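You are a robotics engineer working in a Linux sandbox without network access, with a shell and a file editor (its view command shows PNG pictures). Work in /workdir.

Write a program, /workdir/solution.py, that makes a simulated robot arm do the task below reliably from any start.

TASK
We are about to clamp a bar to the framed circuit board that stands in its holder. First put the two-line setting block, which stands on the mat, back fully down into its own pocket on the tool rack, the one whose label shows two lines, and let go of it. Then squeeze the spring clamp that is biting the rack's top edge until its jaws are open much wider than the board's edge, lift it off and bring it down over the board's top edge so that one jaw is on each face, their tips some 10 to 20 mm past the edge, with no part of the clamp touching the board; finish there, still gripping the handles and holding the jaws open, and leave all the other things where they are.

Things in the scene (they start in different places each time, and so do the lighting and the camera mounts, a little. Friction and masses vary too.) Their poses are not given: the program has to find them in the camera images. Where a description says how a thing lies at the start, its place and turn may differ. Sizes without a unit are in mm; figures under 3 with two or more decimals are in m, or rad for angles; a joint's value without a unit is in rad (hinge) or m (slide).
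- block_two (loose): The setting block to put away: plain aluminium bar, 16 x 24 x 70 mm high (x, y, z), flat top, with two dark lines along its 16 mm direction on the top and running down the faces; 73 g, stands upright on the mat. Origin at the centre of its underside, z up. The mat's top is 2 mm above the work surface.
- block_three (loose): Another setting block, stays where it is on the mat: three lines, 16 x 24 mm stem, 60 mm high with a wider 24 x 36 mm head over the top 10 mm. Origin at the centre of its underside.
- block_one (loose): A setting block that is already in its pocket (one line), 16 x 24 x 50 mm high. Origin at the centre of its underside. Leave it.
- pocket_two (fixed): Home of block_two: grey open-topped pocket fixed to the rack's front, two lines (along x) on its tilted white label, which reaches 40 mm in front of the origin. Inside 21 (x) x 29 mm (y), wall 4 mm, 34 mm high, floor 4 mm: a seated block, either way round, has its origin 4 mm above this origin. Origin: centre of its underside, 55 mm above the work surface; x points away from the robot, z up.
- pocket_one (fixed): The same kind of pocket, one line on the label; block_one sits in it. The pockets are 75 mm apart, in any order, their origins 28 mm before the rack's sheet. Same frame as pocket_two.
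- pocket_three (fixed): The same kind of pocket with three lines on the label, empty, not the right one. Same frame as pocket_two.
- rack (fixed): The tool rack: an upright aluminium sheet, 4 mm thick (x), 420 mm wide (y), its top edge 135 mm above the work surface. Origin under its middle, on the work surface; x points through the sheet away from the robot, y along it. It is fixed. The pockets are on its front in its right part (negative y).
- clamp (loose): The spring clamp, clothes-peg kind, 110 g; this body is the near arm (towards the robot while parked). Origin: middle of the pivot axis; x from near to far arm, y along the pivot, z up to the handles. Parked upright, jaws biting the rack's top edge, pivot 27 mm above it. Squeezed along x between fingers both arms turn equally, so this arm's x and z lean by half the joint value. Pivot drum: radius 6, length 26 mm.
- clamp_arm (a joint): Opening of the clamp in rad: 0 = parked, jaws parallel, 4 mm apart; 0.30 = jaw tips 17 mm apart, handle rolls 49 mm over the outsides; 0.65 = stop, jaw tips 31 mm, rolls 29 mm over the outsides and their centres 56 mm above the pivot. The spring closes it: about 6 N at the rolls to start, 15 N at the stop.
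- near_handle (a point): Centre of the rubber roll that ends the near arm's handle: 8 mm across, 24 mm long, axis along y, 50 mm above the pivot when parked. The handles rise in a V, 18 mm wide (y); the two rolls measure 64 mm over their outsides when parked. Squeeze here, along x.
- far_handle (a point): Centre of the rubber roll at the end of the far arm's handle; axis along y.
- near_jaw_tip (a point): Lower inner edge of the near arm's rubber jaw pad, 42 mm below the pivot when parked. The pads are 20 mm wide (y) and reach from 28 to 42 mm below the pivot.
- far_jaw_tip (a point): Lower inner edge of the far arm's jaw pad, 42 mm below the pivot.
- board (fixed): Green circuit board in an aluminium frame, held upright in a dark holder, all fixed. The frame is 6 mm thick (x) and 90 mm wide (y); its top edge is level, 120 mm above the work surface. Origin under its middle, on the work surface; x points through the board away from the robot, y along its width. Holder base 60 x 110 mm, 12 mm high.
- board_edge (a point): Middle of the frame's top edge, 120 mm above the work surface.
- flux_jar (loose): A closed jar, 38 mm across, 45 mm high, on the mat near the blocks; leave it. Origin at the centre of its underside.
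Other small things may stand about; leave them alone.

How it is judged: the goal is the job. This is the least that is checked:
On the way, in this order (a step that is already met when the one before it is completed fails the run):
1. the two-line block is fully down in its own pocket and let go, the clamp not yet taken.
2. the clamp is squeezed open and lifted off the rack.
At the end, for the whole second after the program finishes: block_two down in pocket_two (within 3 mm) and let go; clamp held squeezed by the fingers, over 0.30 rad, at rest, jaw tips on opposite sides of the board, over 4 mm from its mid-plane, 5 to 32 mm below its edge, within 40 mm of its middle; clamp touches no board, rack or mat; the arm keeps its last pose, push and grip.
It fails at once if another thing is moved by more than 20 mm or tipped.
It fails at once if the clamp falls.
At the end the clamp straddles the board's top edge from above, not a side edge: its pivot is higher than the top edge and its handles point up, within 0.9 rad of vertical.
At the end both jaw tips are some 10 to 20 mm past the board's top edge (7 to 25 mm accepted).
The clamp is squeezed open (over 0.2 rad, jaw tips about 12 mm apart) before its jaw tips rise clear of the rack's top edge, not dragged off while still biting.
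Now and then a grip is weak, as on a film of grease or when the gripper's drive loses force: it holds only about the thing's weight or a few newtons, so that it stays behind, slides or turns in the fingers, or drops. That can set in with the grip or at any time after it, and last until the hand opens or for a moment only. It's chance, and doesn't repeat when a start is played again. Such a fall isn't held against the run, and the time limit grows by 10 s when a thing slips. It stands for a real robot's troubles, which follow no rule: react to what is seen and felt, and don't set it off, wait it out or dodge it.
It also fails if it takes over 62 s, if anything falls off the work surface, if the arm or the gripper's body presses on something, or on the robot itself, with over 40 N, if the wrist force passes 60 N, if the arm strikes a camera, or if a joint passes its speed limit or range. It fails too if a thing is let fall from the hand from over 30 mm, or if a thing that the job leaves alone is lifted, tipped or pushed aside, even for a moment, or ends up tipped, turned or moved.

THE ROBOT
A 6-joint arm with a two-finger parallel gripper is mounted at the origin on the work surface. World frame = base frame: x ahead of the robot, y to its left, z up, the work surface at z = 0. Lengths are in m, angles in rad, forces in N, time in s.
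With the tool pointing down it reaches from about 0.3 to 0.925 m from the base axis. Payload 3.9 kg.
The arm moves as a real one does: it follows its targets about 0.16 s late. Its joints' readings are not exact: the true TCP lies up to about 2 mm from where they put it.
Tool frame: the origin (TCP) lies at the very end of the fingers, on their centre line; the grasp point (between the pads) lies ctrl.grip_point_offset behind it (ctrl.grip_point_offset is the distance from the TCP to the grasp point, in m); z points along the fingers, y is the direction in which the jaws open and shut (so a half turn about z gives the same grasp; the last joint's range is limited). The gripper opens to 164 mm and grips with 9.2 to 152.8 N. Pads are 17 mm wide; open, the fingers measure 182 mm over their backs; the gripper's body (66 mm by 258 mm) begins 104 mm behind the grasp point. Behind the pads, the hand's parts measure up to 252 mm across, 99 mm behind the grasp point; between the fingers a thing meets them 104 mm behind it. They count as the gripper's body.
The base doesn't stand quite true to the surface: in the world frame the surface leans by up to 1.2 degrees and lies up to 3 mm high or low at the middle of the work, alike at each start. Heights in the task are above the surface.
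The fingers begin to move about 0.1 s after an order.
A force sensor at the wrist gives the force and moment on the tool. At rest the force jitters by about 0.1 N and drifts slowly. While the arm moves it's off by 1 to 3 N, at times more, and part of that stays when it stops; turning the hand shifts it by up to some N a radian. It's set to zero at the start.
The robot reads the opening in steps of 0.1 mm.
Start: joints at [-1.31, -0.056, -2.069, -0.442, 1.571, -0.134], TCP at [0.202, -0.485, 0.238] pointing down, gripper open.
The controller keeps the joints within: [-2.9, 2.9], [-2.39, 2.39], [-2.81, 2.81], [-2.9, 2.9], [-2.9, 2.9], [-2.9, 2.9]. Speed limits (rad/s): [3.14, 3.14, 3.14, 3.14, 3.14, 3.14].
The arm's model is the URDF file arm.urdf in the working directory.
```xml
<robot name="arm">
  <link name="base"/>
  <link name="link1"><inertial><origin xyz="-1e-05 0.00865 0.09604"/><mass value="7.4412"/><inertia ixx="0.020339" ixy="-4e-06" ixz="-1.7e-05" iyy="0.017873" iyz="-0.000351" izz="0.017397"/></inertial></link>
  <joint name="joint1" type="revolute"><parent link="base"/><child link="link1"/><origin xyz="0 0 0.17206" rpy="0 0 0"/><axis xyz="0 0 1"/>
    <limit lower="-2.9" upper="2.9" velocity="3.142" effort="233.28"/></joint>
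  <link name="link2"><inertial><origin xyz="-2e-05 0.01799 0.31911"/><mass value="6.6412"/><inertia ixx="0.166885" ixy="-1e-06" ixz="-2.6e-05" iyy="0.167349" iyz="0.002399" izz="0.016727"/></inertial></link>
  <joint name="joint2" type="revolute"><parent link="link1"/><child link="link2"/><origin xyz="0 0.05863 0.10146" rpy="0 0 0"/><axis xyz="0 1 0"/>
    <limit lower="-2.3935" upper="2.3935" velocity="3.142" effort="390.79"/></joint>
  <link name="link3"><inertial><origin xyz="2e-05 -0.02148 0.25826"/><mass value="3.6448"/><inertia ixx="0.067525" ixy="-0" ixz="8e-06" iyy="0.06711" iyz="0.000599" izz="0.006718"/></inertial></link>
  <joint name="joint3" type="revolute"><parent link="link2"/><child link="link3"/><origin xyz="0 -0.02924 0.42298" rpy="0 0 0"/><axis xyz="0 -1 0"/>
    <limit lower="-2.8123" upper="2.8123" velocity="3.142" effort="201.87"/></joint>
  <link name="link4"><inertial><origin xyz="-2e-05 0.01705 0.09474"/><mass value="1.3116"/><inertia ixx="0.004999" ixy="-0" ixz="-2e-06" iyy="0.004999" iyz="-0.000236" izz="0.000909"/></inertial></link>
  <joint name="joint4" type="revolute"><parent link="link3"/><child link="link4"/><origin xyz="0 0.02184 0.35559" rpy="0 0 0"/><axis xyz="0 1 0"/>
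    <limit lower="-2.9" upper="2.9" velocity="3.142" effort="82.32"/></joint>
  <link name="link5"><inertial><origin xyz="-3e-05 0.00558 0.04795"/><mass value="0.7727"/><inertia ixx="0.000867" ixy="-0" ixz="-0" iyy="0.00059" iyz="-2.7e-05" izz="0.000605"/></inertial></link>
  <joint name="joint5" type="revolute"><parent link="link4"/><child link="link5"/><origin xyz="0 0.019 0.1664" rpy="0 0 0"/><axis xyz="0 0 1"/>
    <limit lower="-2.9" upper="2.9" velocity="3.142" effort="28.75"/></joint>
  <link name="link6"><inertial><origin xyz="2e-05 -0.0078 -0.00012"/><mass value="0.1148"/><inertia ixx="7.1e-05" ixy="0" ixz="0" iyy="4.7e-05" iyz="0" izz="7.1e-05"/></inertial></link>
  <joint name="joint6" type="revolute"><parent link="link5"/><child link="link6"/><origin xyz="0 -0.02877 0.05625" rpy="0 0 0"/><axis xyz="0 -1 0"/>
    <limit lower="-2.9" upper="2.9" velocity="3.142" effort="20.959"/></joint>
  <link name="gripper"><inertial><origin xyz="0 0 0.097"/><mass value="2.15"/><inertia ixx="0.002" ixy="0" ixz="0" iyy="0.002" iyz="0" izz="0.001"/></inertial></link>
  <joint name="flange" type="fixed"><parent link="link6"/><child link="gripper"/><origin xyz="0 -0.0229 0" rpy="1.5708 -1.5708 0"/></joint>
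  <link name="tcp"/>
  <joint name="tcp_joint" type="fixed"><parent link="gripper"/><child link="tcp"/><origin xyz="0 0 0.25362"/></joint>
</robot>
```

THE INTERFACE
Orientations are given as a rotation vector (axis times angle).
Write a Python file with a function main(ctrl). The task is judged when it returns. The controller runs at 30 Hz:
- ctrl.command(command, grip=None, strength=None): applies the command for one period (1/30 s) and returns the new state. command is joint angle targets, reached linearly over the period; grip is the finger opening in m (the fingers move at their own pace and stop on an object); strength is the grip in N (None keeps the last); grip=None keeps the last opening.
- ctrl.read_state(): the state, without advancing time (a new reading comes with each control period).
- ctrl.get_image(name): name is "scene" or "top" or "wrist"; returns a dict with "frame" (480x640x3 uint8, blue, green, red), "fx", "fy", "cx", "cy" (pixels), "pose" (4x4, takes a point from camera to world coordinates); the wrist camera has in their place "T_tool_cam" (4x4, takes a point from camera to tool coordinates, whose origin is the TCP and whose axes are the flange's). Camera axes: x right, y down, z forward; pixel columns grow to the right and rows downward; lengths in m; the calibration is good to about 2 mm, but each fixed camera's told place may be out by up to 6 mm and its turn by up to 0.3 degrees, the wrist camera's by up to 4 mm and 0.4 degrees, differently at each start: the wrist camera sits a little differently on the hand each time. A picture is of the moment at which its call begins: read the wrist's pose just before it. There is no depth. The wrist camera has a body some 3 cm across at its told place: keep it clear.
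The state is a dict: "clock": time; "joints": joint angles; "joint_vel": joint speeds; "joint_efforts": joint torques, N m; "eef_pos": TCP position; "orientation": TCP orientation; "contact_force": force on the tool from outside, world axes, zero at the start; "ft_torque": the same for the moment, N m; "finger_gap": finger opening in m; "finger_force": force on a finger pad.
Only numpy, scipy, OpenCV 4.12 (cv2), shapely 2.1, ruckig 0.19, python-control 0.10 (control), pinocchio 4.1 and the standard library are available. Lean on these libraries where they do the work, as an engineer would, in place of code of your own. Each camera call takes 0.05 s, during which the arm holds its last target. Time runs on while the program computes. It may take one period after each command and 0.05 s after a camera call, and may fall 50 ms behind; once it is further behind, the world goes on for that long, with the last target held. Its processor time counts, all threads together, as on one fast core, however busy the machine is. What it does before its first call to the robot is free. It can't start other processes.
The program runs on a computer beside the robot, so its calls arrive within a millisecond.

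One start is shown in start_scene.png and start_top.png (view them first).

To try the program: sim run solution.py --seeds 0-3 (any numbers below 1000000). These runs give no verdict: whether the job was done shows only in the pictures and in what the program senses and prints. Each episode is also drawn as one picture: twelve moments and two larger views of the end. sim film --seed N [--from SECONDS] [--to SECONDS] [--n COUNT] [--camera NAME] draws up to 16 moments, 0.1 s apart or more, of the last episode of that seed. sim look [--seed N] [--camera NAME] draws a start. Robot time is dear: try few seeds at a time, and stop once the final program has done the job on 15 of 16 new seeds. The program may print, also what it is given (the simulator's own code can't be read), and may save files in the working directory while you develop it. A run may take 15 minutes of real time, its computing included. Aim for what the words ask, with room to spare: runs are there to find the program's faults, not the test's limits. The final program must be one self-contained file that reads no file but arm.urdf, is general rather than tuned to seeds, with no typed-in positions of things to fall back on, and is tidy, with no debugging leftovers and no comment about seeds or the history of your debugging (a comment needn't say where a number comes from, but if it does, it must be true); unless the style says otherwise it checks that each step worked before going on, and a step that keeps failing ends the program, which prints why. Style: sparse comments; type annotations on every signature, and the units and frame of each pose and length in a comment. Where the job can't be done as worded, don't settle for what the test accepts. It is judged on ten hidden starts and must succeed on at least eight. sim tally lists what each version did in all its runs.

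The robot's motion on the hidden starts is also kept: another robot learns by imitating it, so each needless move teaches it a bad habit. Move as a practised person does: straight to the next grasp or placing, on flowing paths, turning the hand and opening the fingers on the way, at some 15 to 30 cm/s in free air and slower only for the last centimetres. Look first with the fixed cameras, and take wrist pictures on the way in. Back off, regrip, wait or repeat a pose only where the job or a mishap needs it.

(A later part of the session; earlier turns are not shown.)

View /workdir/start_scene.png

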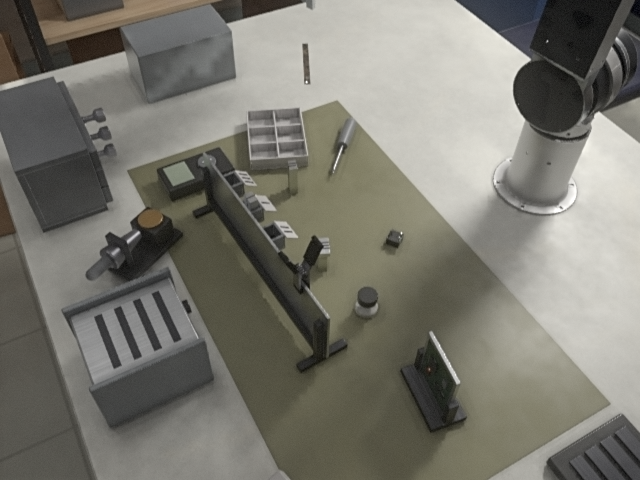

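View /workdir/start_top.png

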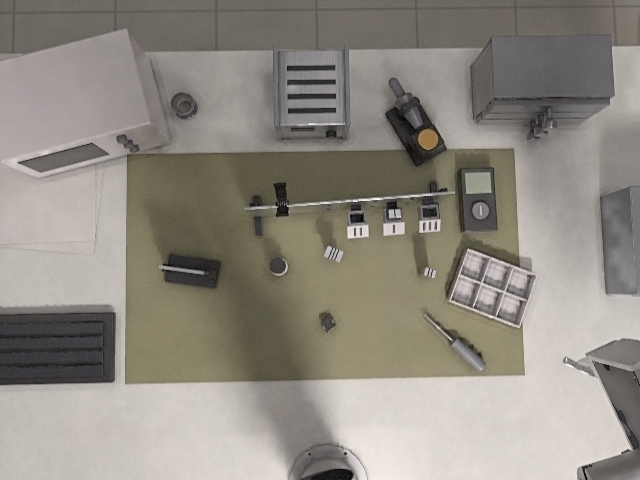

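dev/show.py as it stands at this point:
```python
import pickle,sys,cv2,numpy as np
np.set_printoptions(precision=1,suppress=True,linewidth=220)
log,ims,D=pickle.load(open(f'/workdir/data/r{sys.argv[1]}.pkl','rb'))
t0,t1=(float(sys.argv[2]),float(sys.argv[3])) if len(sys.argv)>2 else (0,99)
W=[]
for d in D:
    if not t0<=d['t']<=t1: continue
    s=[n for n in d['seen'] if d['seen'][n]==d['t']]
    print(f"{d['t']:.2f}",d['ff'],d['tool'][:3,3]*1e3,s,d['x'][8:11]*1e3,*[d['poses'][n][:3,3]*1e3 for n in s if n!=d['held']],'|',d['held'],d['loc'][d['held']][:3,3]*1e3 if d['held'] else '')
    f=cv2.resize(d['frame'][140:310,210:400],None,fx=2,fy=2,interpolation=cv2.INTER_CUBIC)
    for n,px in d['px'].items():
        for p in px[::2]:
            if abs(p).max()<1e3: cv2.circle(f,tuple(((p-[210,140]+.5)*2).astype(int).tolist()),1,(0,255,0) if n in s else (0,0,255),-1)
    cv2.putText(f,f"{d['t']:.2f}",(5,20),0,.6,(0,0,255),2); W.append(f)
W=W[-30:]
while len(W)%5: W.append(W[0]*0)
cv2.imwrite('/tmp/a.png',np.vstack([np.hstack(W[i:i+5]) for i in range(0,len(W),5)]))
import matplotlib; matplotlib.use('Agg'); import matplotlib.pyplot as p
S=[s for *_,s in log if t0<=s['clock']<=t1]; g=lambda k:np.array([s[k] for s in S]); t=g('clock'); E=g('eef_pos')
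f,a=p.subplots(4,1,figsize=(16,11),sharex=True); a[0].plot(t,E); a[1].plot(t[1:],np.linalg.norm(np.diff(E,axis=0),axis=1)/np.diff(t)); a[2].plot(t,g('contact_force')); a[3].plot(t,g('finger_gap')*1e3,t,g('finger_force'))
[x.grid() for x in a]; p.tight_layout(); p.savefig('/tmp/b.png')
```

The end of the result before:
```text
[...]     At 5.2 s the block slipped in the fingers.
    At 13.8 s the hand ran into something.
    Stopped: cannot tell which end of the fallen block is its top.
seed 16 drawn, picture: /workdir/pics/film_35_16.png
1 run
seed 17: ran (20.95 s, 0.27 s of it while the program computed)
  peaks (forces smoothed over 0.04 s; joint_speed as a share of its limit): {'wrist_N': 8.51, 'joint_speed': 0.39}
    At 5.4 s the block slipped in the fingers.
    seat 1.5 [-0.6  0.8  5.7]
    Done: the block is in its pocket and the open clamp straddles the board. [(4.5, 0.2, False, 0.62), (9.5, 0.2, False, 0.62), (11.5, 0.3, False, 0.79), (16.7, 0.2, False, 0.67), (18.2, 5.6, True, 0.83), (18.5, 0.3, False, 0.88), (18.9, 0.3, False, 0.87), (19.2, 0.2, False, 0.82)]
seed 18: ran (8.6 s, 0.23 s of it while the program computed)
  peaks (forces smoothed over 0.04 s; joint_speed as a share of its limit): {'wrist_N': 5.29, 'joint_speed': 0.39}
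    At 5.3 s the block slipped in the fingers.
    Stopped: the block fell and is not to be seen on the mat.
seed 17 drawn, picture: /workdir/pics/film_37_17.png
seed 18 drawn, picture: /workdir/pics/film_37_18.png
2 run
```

```bash
cd /workdir; python3 dev/show.py 17 16 20; cp /tmp/a.png /tmp/a17.png; python3 dev/show.py 16 10 28; python3 - <<'E'
import cv2,numpy as np,pickle
log,ims,D=pickle.load(open('/workdir/data/r18.pkl','rb'))
cv2.imwrite('/tmp/c.png',np.hstack([i[2]['frame'] for i in ims[-3:]]))
E
```

View /tmp/a.png

View /tmp/c.png

View /tmp/a17.png

```text
16.35 3 [596.   27.  188.7] ['clamp'] [-1.8  4.7 11.5] | clamp [ 0.  -0.  35.6]
16.70 3 [594.9  27.1 192.5] ['clamp'] [-1.8  4.7 11.5] | clamp [ 0.  -0.  35.6]
18.18 3 [480.2 255.2 227.5] ['clamp', 'board'] [-1.8  4.8 11.5] [473.7 261.1   1.6] | clamp [-1.8  0.1 37.2]
18.53 3 [476.2 259.2 207.4] ['clamp', 'board'] [-1.8  4.7 11.6] [473.7 261.2   1.6] | clamp [-1.8  0.1 37.2]
18.88 3 [476.8 259.5 196. ] ['clamp', 'board'] [-1.8  4.8 11.6] [473.7 261.2   1.7] | clamp [-1.8  0.1 37.2]
19.23 3 [476.4 259.4 183.5] ['clamp', 'board'] [-1.8  4.8 11.6] [473.7 261.3   1.7] | clamp [-1.8  0.1 37.2]
10.02 3 [ 430.1 -199.4   12.3] [] [-2.1  2.3 15.8] | block [ 27.7  -0.  -21.5]
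15.17 3 [ 362.6 -143.1  274.7] [] [-2.1  2.3 15.8] | None 
15.33 3 [ 362.5 -143.3  274.6] [] [-2.1  2.3 15.8] | None 
15.68 3 [ 363.4 -145.1  272.1] ['block'] [-1.3  2.1 16.5] [ 383.8 -146.9   12.4] | None 
17.33 3 [ 383.3 -181.8   84.4] ['block'] [-1.9  2.7 16.3] [ 383.9 -146.4   11.6] | None 
17.68 3 [ 382.4 -181.5   41.7] ['block'] [-2.1  3.  16.3] [ 383.9 -146.1   11.4] | None 
18.03 3 [ 382.1 -181.3   23.8] ['block'] [-2.1  3.2 16.4] [ 383.9 -146.    11.4] | None 
18.45 3 [ 382.4 -181.    12.9] [] [-2.1  3.2 16.4] | block [-27.8  -0.  -21.4]
21.43 3 [ 380.7 -194.4   62.2] ['block'] [-1.8  3.4 16.7] [ 383.6 -149.8   11.6] | None 
23.12 3 [ 382.8 -171.    62.3] ['block'] [-2.5  3.8 16.4] [ 383.1 -148.3   10.5] | None
```

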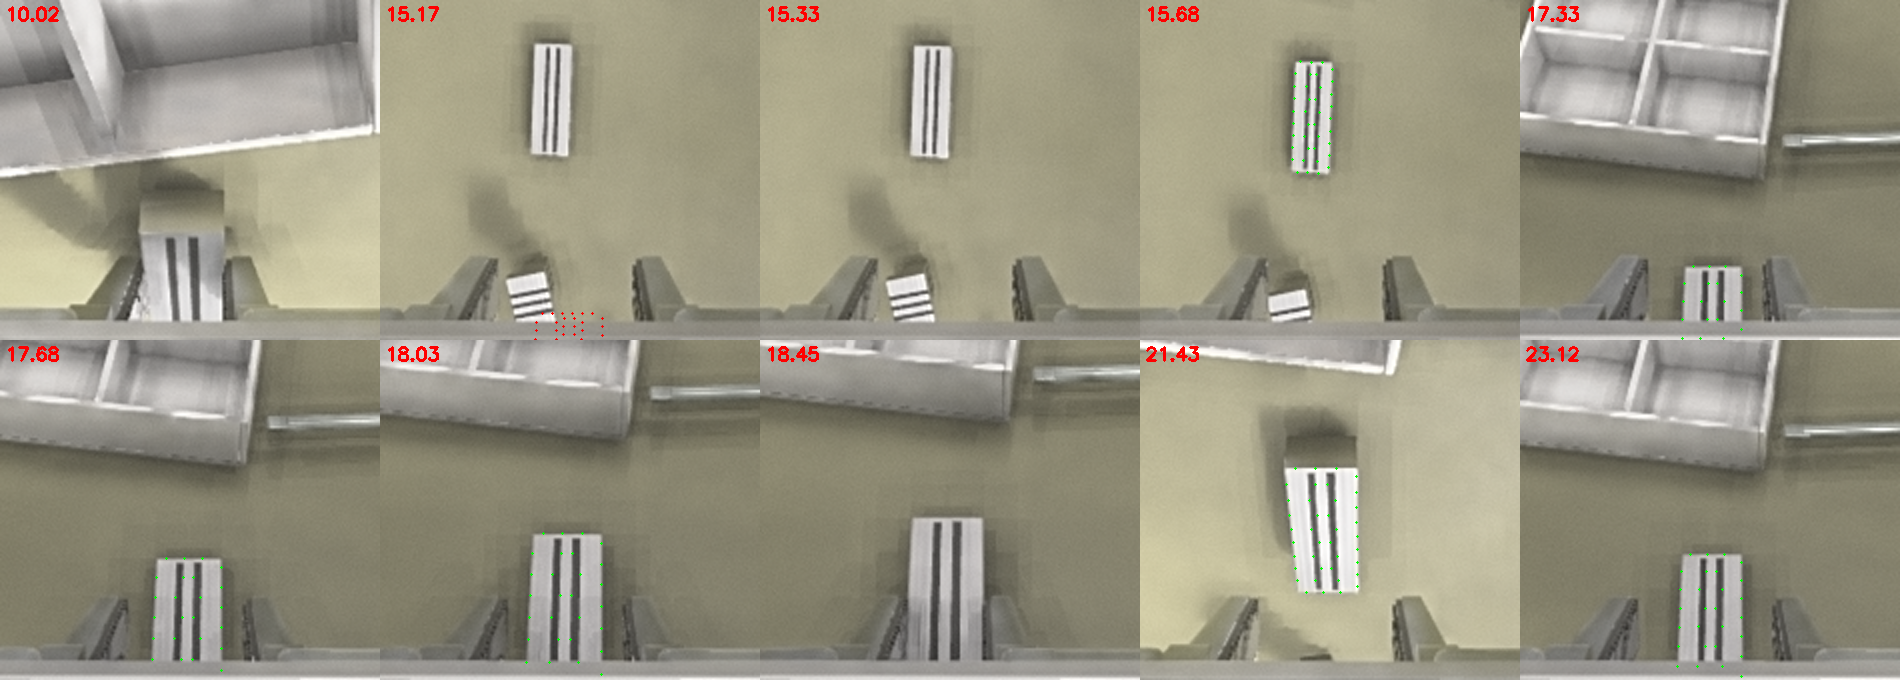

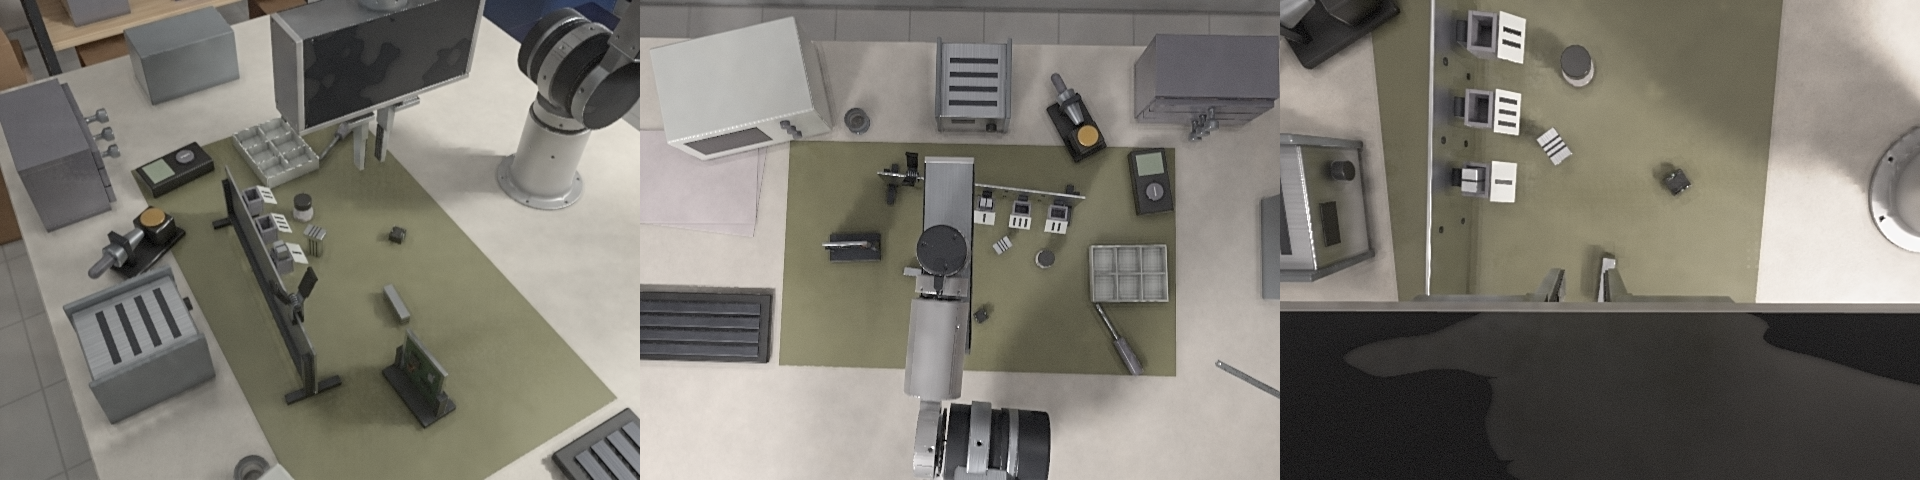

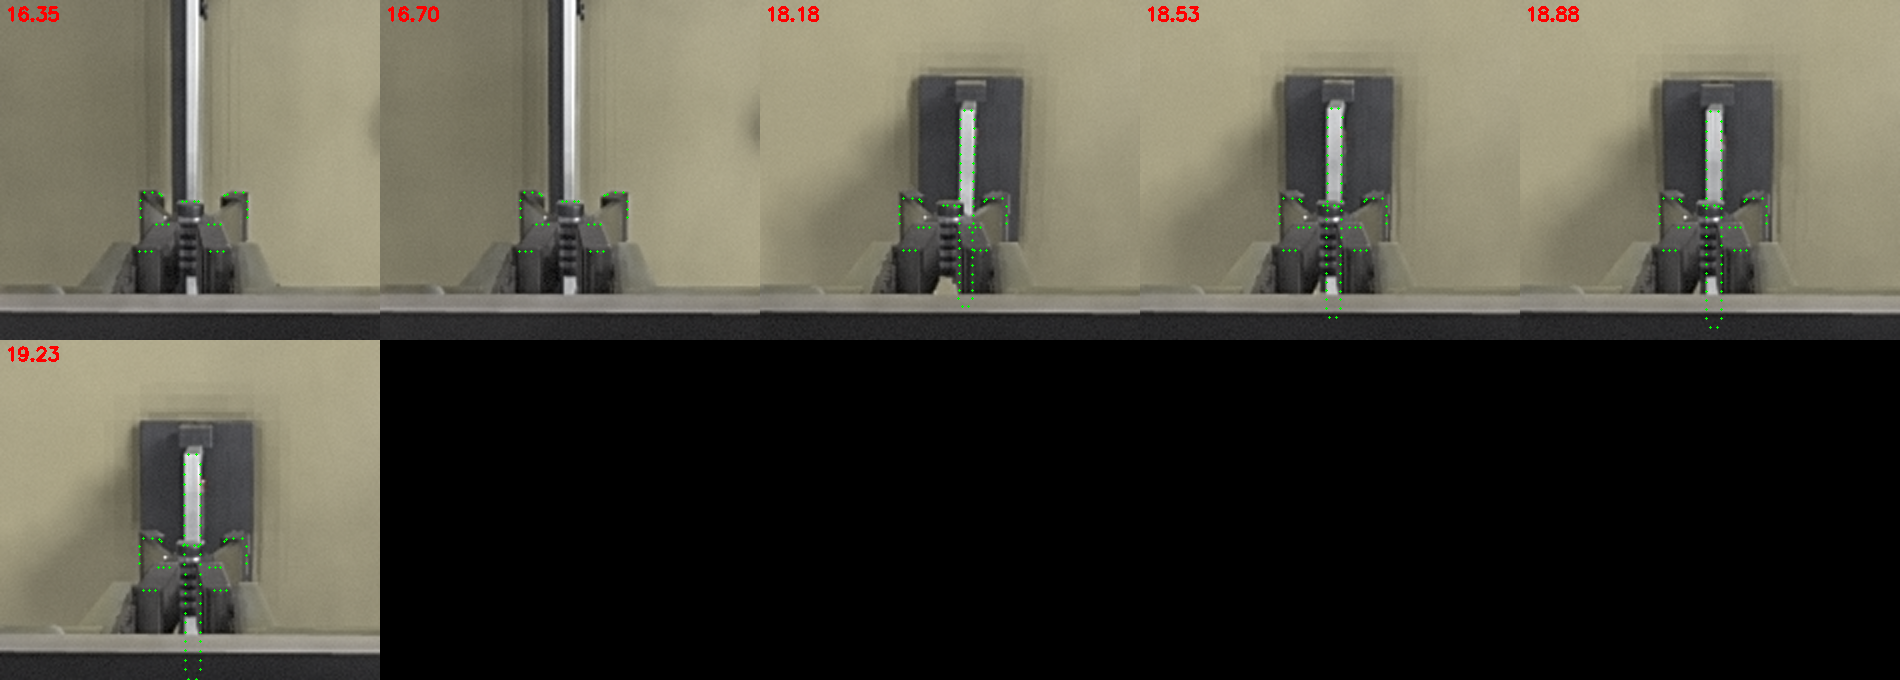

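```bash
cd /workdir; python3 - <<'E'
import pickle,numpy as np
np.set_printoptions(precision=1,suppress=True,linewidth=200)
log,ims,D=pickle.load(open('/workdir/data/r16.pkl','rb'))
for q,g,s in log:
    if 9.9<s['clock']<10.9 and int(s['clock']*30)%3==0 or 13.1<s['clock']<14.1: print(round(s['clock'],2),s['eef_pos']*1e3,s['contact_force'],round(s['finger_gap']*1e3,1))
E
```

```text
9.93 [ 430.8 -197.9   70.5] [0.6 0.6 0.6] 36.0
10.0 [ 430.8 -197.9   60.7] [-0.6  1.1 -1.1] 36.0
10.03 [ 430.8 -197.8   56.1] [ 0.1  0.6 -1.9] 36.0
10.1 [ 430.6 -197.6   48.1] [ 0.1  0.1 -2.2] 36.0
10.13 [ 430.5 -197.5   45.1] [-0.1  1.5 -1.9] 36.0
10.22 [ 430.4 -197.6   40.1] [-0.4  0.7 -2.2] 36.0
10.32 [ 430.6 -198.2   36.3] [-0.3  0.2  0.5] 36.0
10.42 [ 430.5 -198.8   31. ] [-1.2  0.8 -0.6] 36.0
10.6 [ 430.1 -198.9   20. ] [-0.5  0.7 -0.2] 36.0
10.63 [ 430.1 -199.    18.2] [-0.6  0.3 -0.5] 36.0
10.7 [ 430.  -199.1   15.2] [ 0.1  0.2 -1. ] 36.0
10.73 [ 430.  -199.1   14.1] [-0.4  0.7 -1. ] 36.0
10.8 [ 430.  -199.2   12.9] [-0.7  0.8 -0.6] 36.0
10.83 [ 430.  -199.2   12.6] [-0.5  0.4 -0.3] 34.3
13.12 [ 381.9 -183.5   42.3] [-1.8  0.5 -3. ] 23.4
13.15 [ 381.9 -183.4   38.2] [-0.4 -0.6 -3.1] 23.4
13.18 [ 381.8 -183.3   34.8] [-0.4 -0.2 -1.7] 23.4
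13.22 [ 381.8 -183.3   31.9] [-0.3  0.3 -2. ] 23.4
13.25 [ 381.8 -183.4   29.3] [-0.2  1.1 -1.6] 23.4
13.28 [ 381.8 -183.4   27.1] [-0.3  1.2 -2.1] 23.4
13.32 [ 381.9 -183.4   25. ] [-0.9  0.3 -1.8] 23.4
13.35 [ 381.9 -183.4   23.1] [-1.5  0.5 -1. ] 23.4
13.38 [ 381.9 -183.3   21.4] [-1.5  0.3 -1.7] 23.4
13.42 [ 381.9 -183.3   19.9] [-0.6 -0.1 -1.7] 23.4
13.45 [ 381.9 -183.2   18.5] [-0.5  1.  -1.1] 23.4
13.48 [ 381.9 -183.2   17.4] [-0.3  0.4 -1.1] 23.4
13.52 [ 381.9 -183.1   16.5] [ 0.1  0.1 -1.5] 23.4
13.55 [ 381.9 -183.1   15.7] [ 0.1  0.1 -1. ] 23.4
13.58 [ 381.9 -183.1   15.1] [ 0.   0.3 -0.5] 23.4
13.62 [ 381.9 -183.1   14.4] [-0.7  0.2 -0.6] 23.4
13.65 [ 381.9 -183.1   13.8] [-0.7  0.6 -0.5] 23.4
13.68 [ 382.  -183.1   13.3] [-0.6  0.6 -0.5] 23.4
13.72 [ 382.  -183.1   12.8] [-4.1 -0.4 10.6] 23.4
13.75 [ 382.5 -183.2   12.7] [-3.8  1.3 24.9] 23.4
13.78 [ 383.1 -183.3   12.7] [-3.3  1.2 23. ] 23.4
13.82 [ 383.1 -183.3   12.7] [-3.2  1.7 20.5] 23.4
13.85 [ 382.9 -183.3   12.6] [-0.   0.9 -1.3] 25.2
13.88 [ 382.6 -183.4   12.4] [-0.6  0.3 -0.3] 28.4
13.92 [ 382.6 -183.4   12.4] [-0.2  0.4 -0.2] 32.6
13.95 [ 382.6 -183.3   12.4] [-0.3  0.5 -0.4] 37.0
13.98 [ 382.6 -183.4   12.4] [-0.4  0.5 -0.2] 39.5
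14.02 [ 382.5 -183.3   12.4] [-0.3  0.6 -0.5] 40.7
14.05 [ 382.5 -183.3   12.4] [-0.4  0.3 -0.5] 41.4
14.08 [ 382.4 -183.2   12.4] [-0.3  0.5 -0.5] 41.7
```

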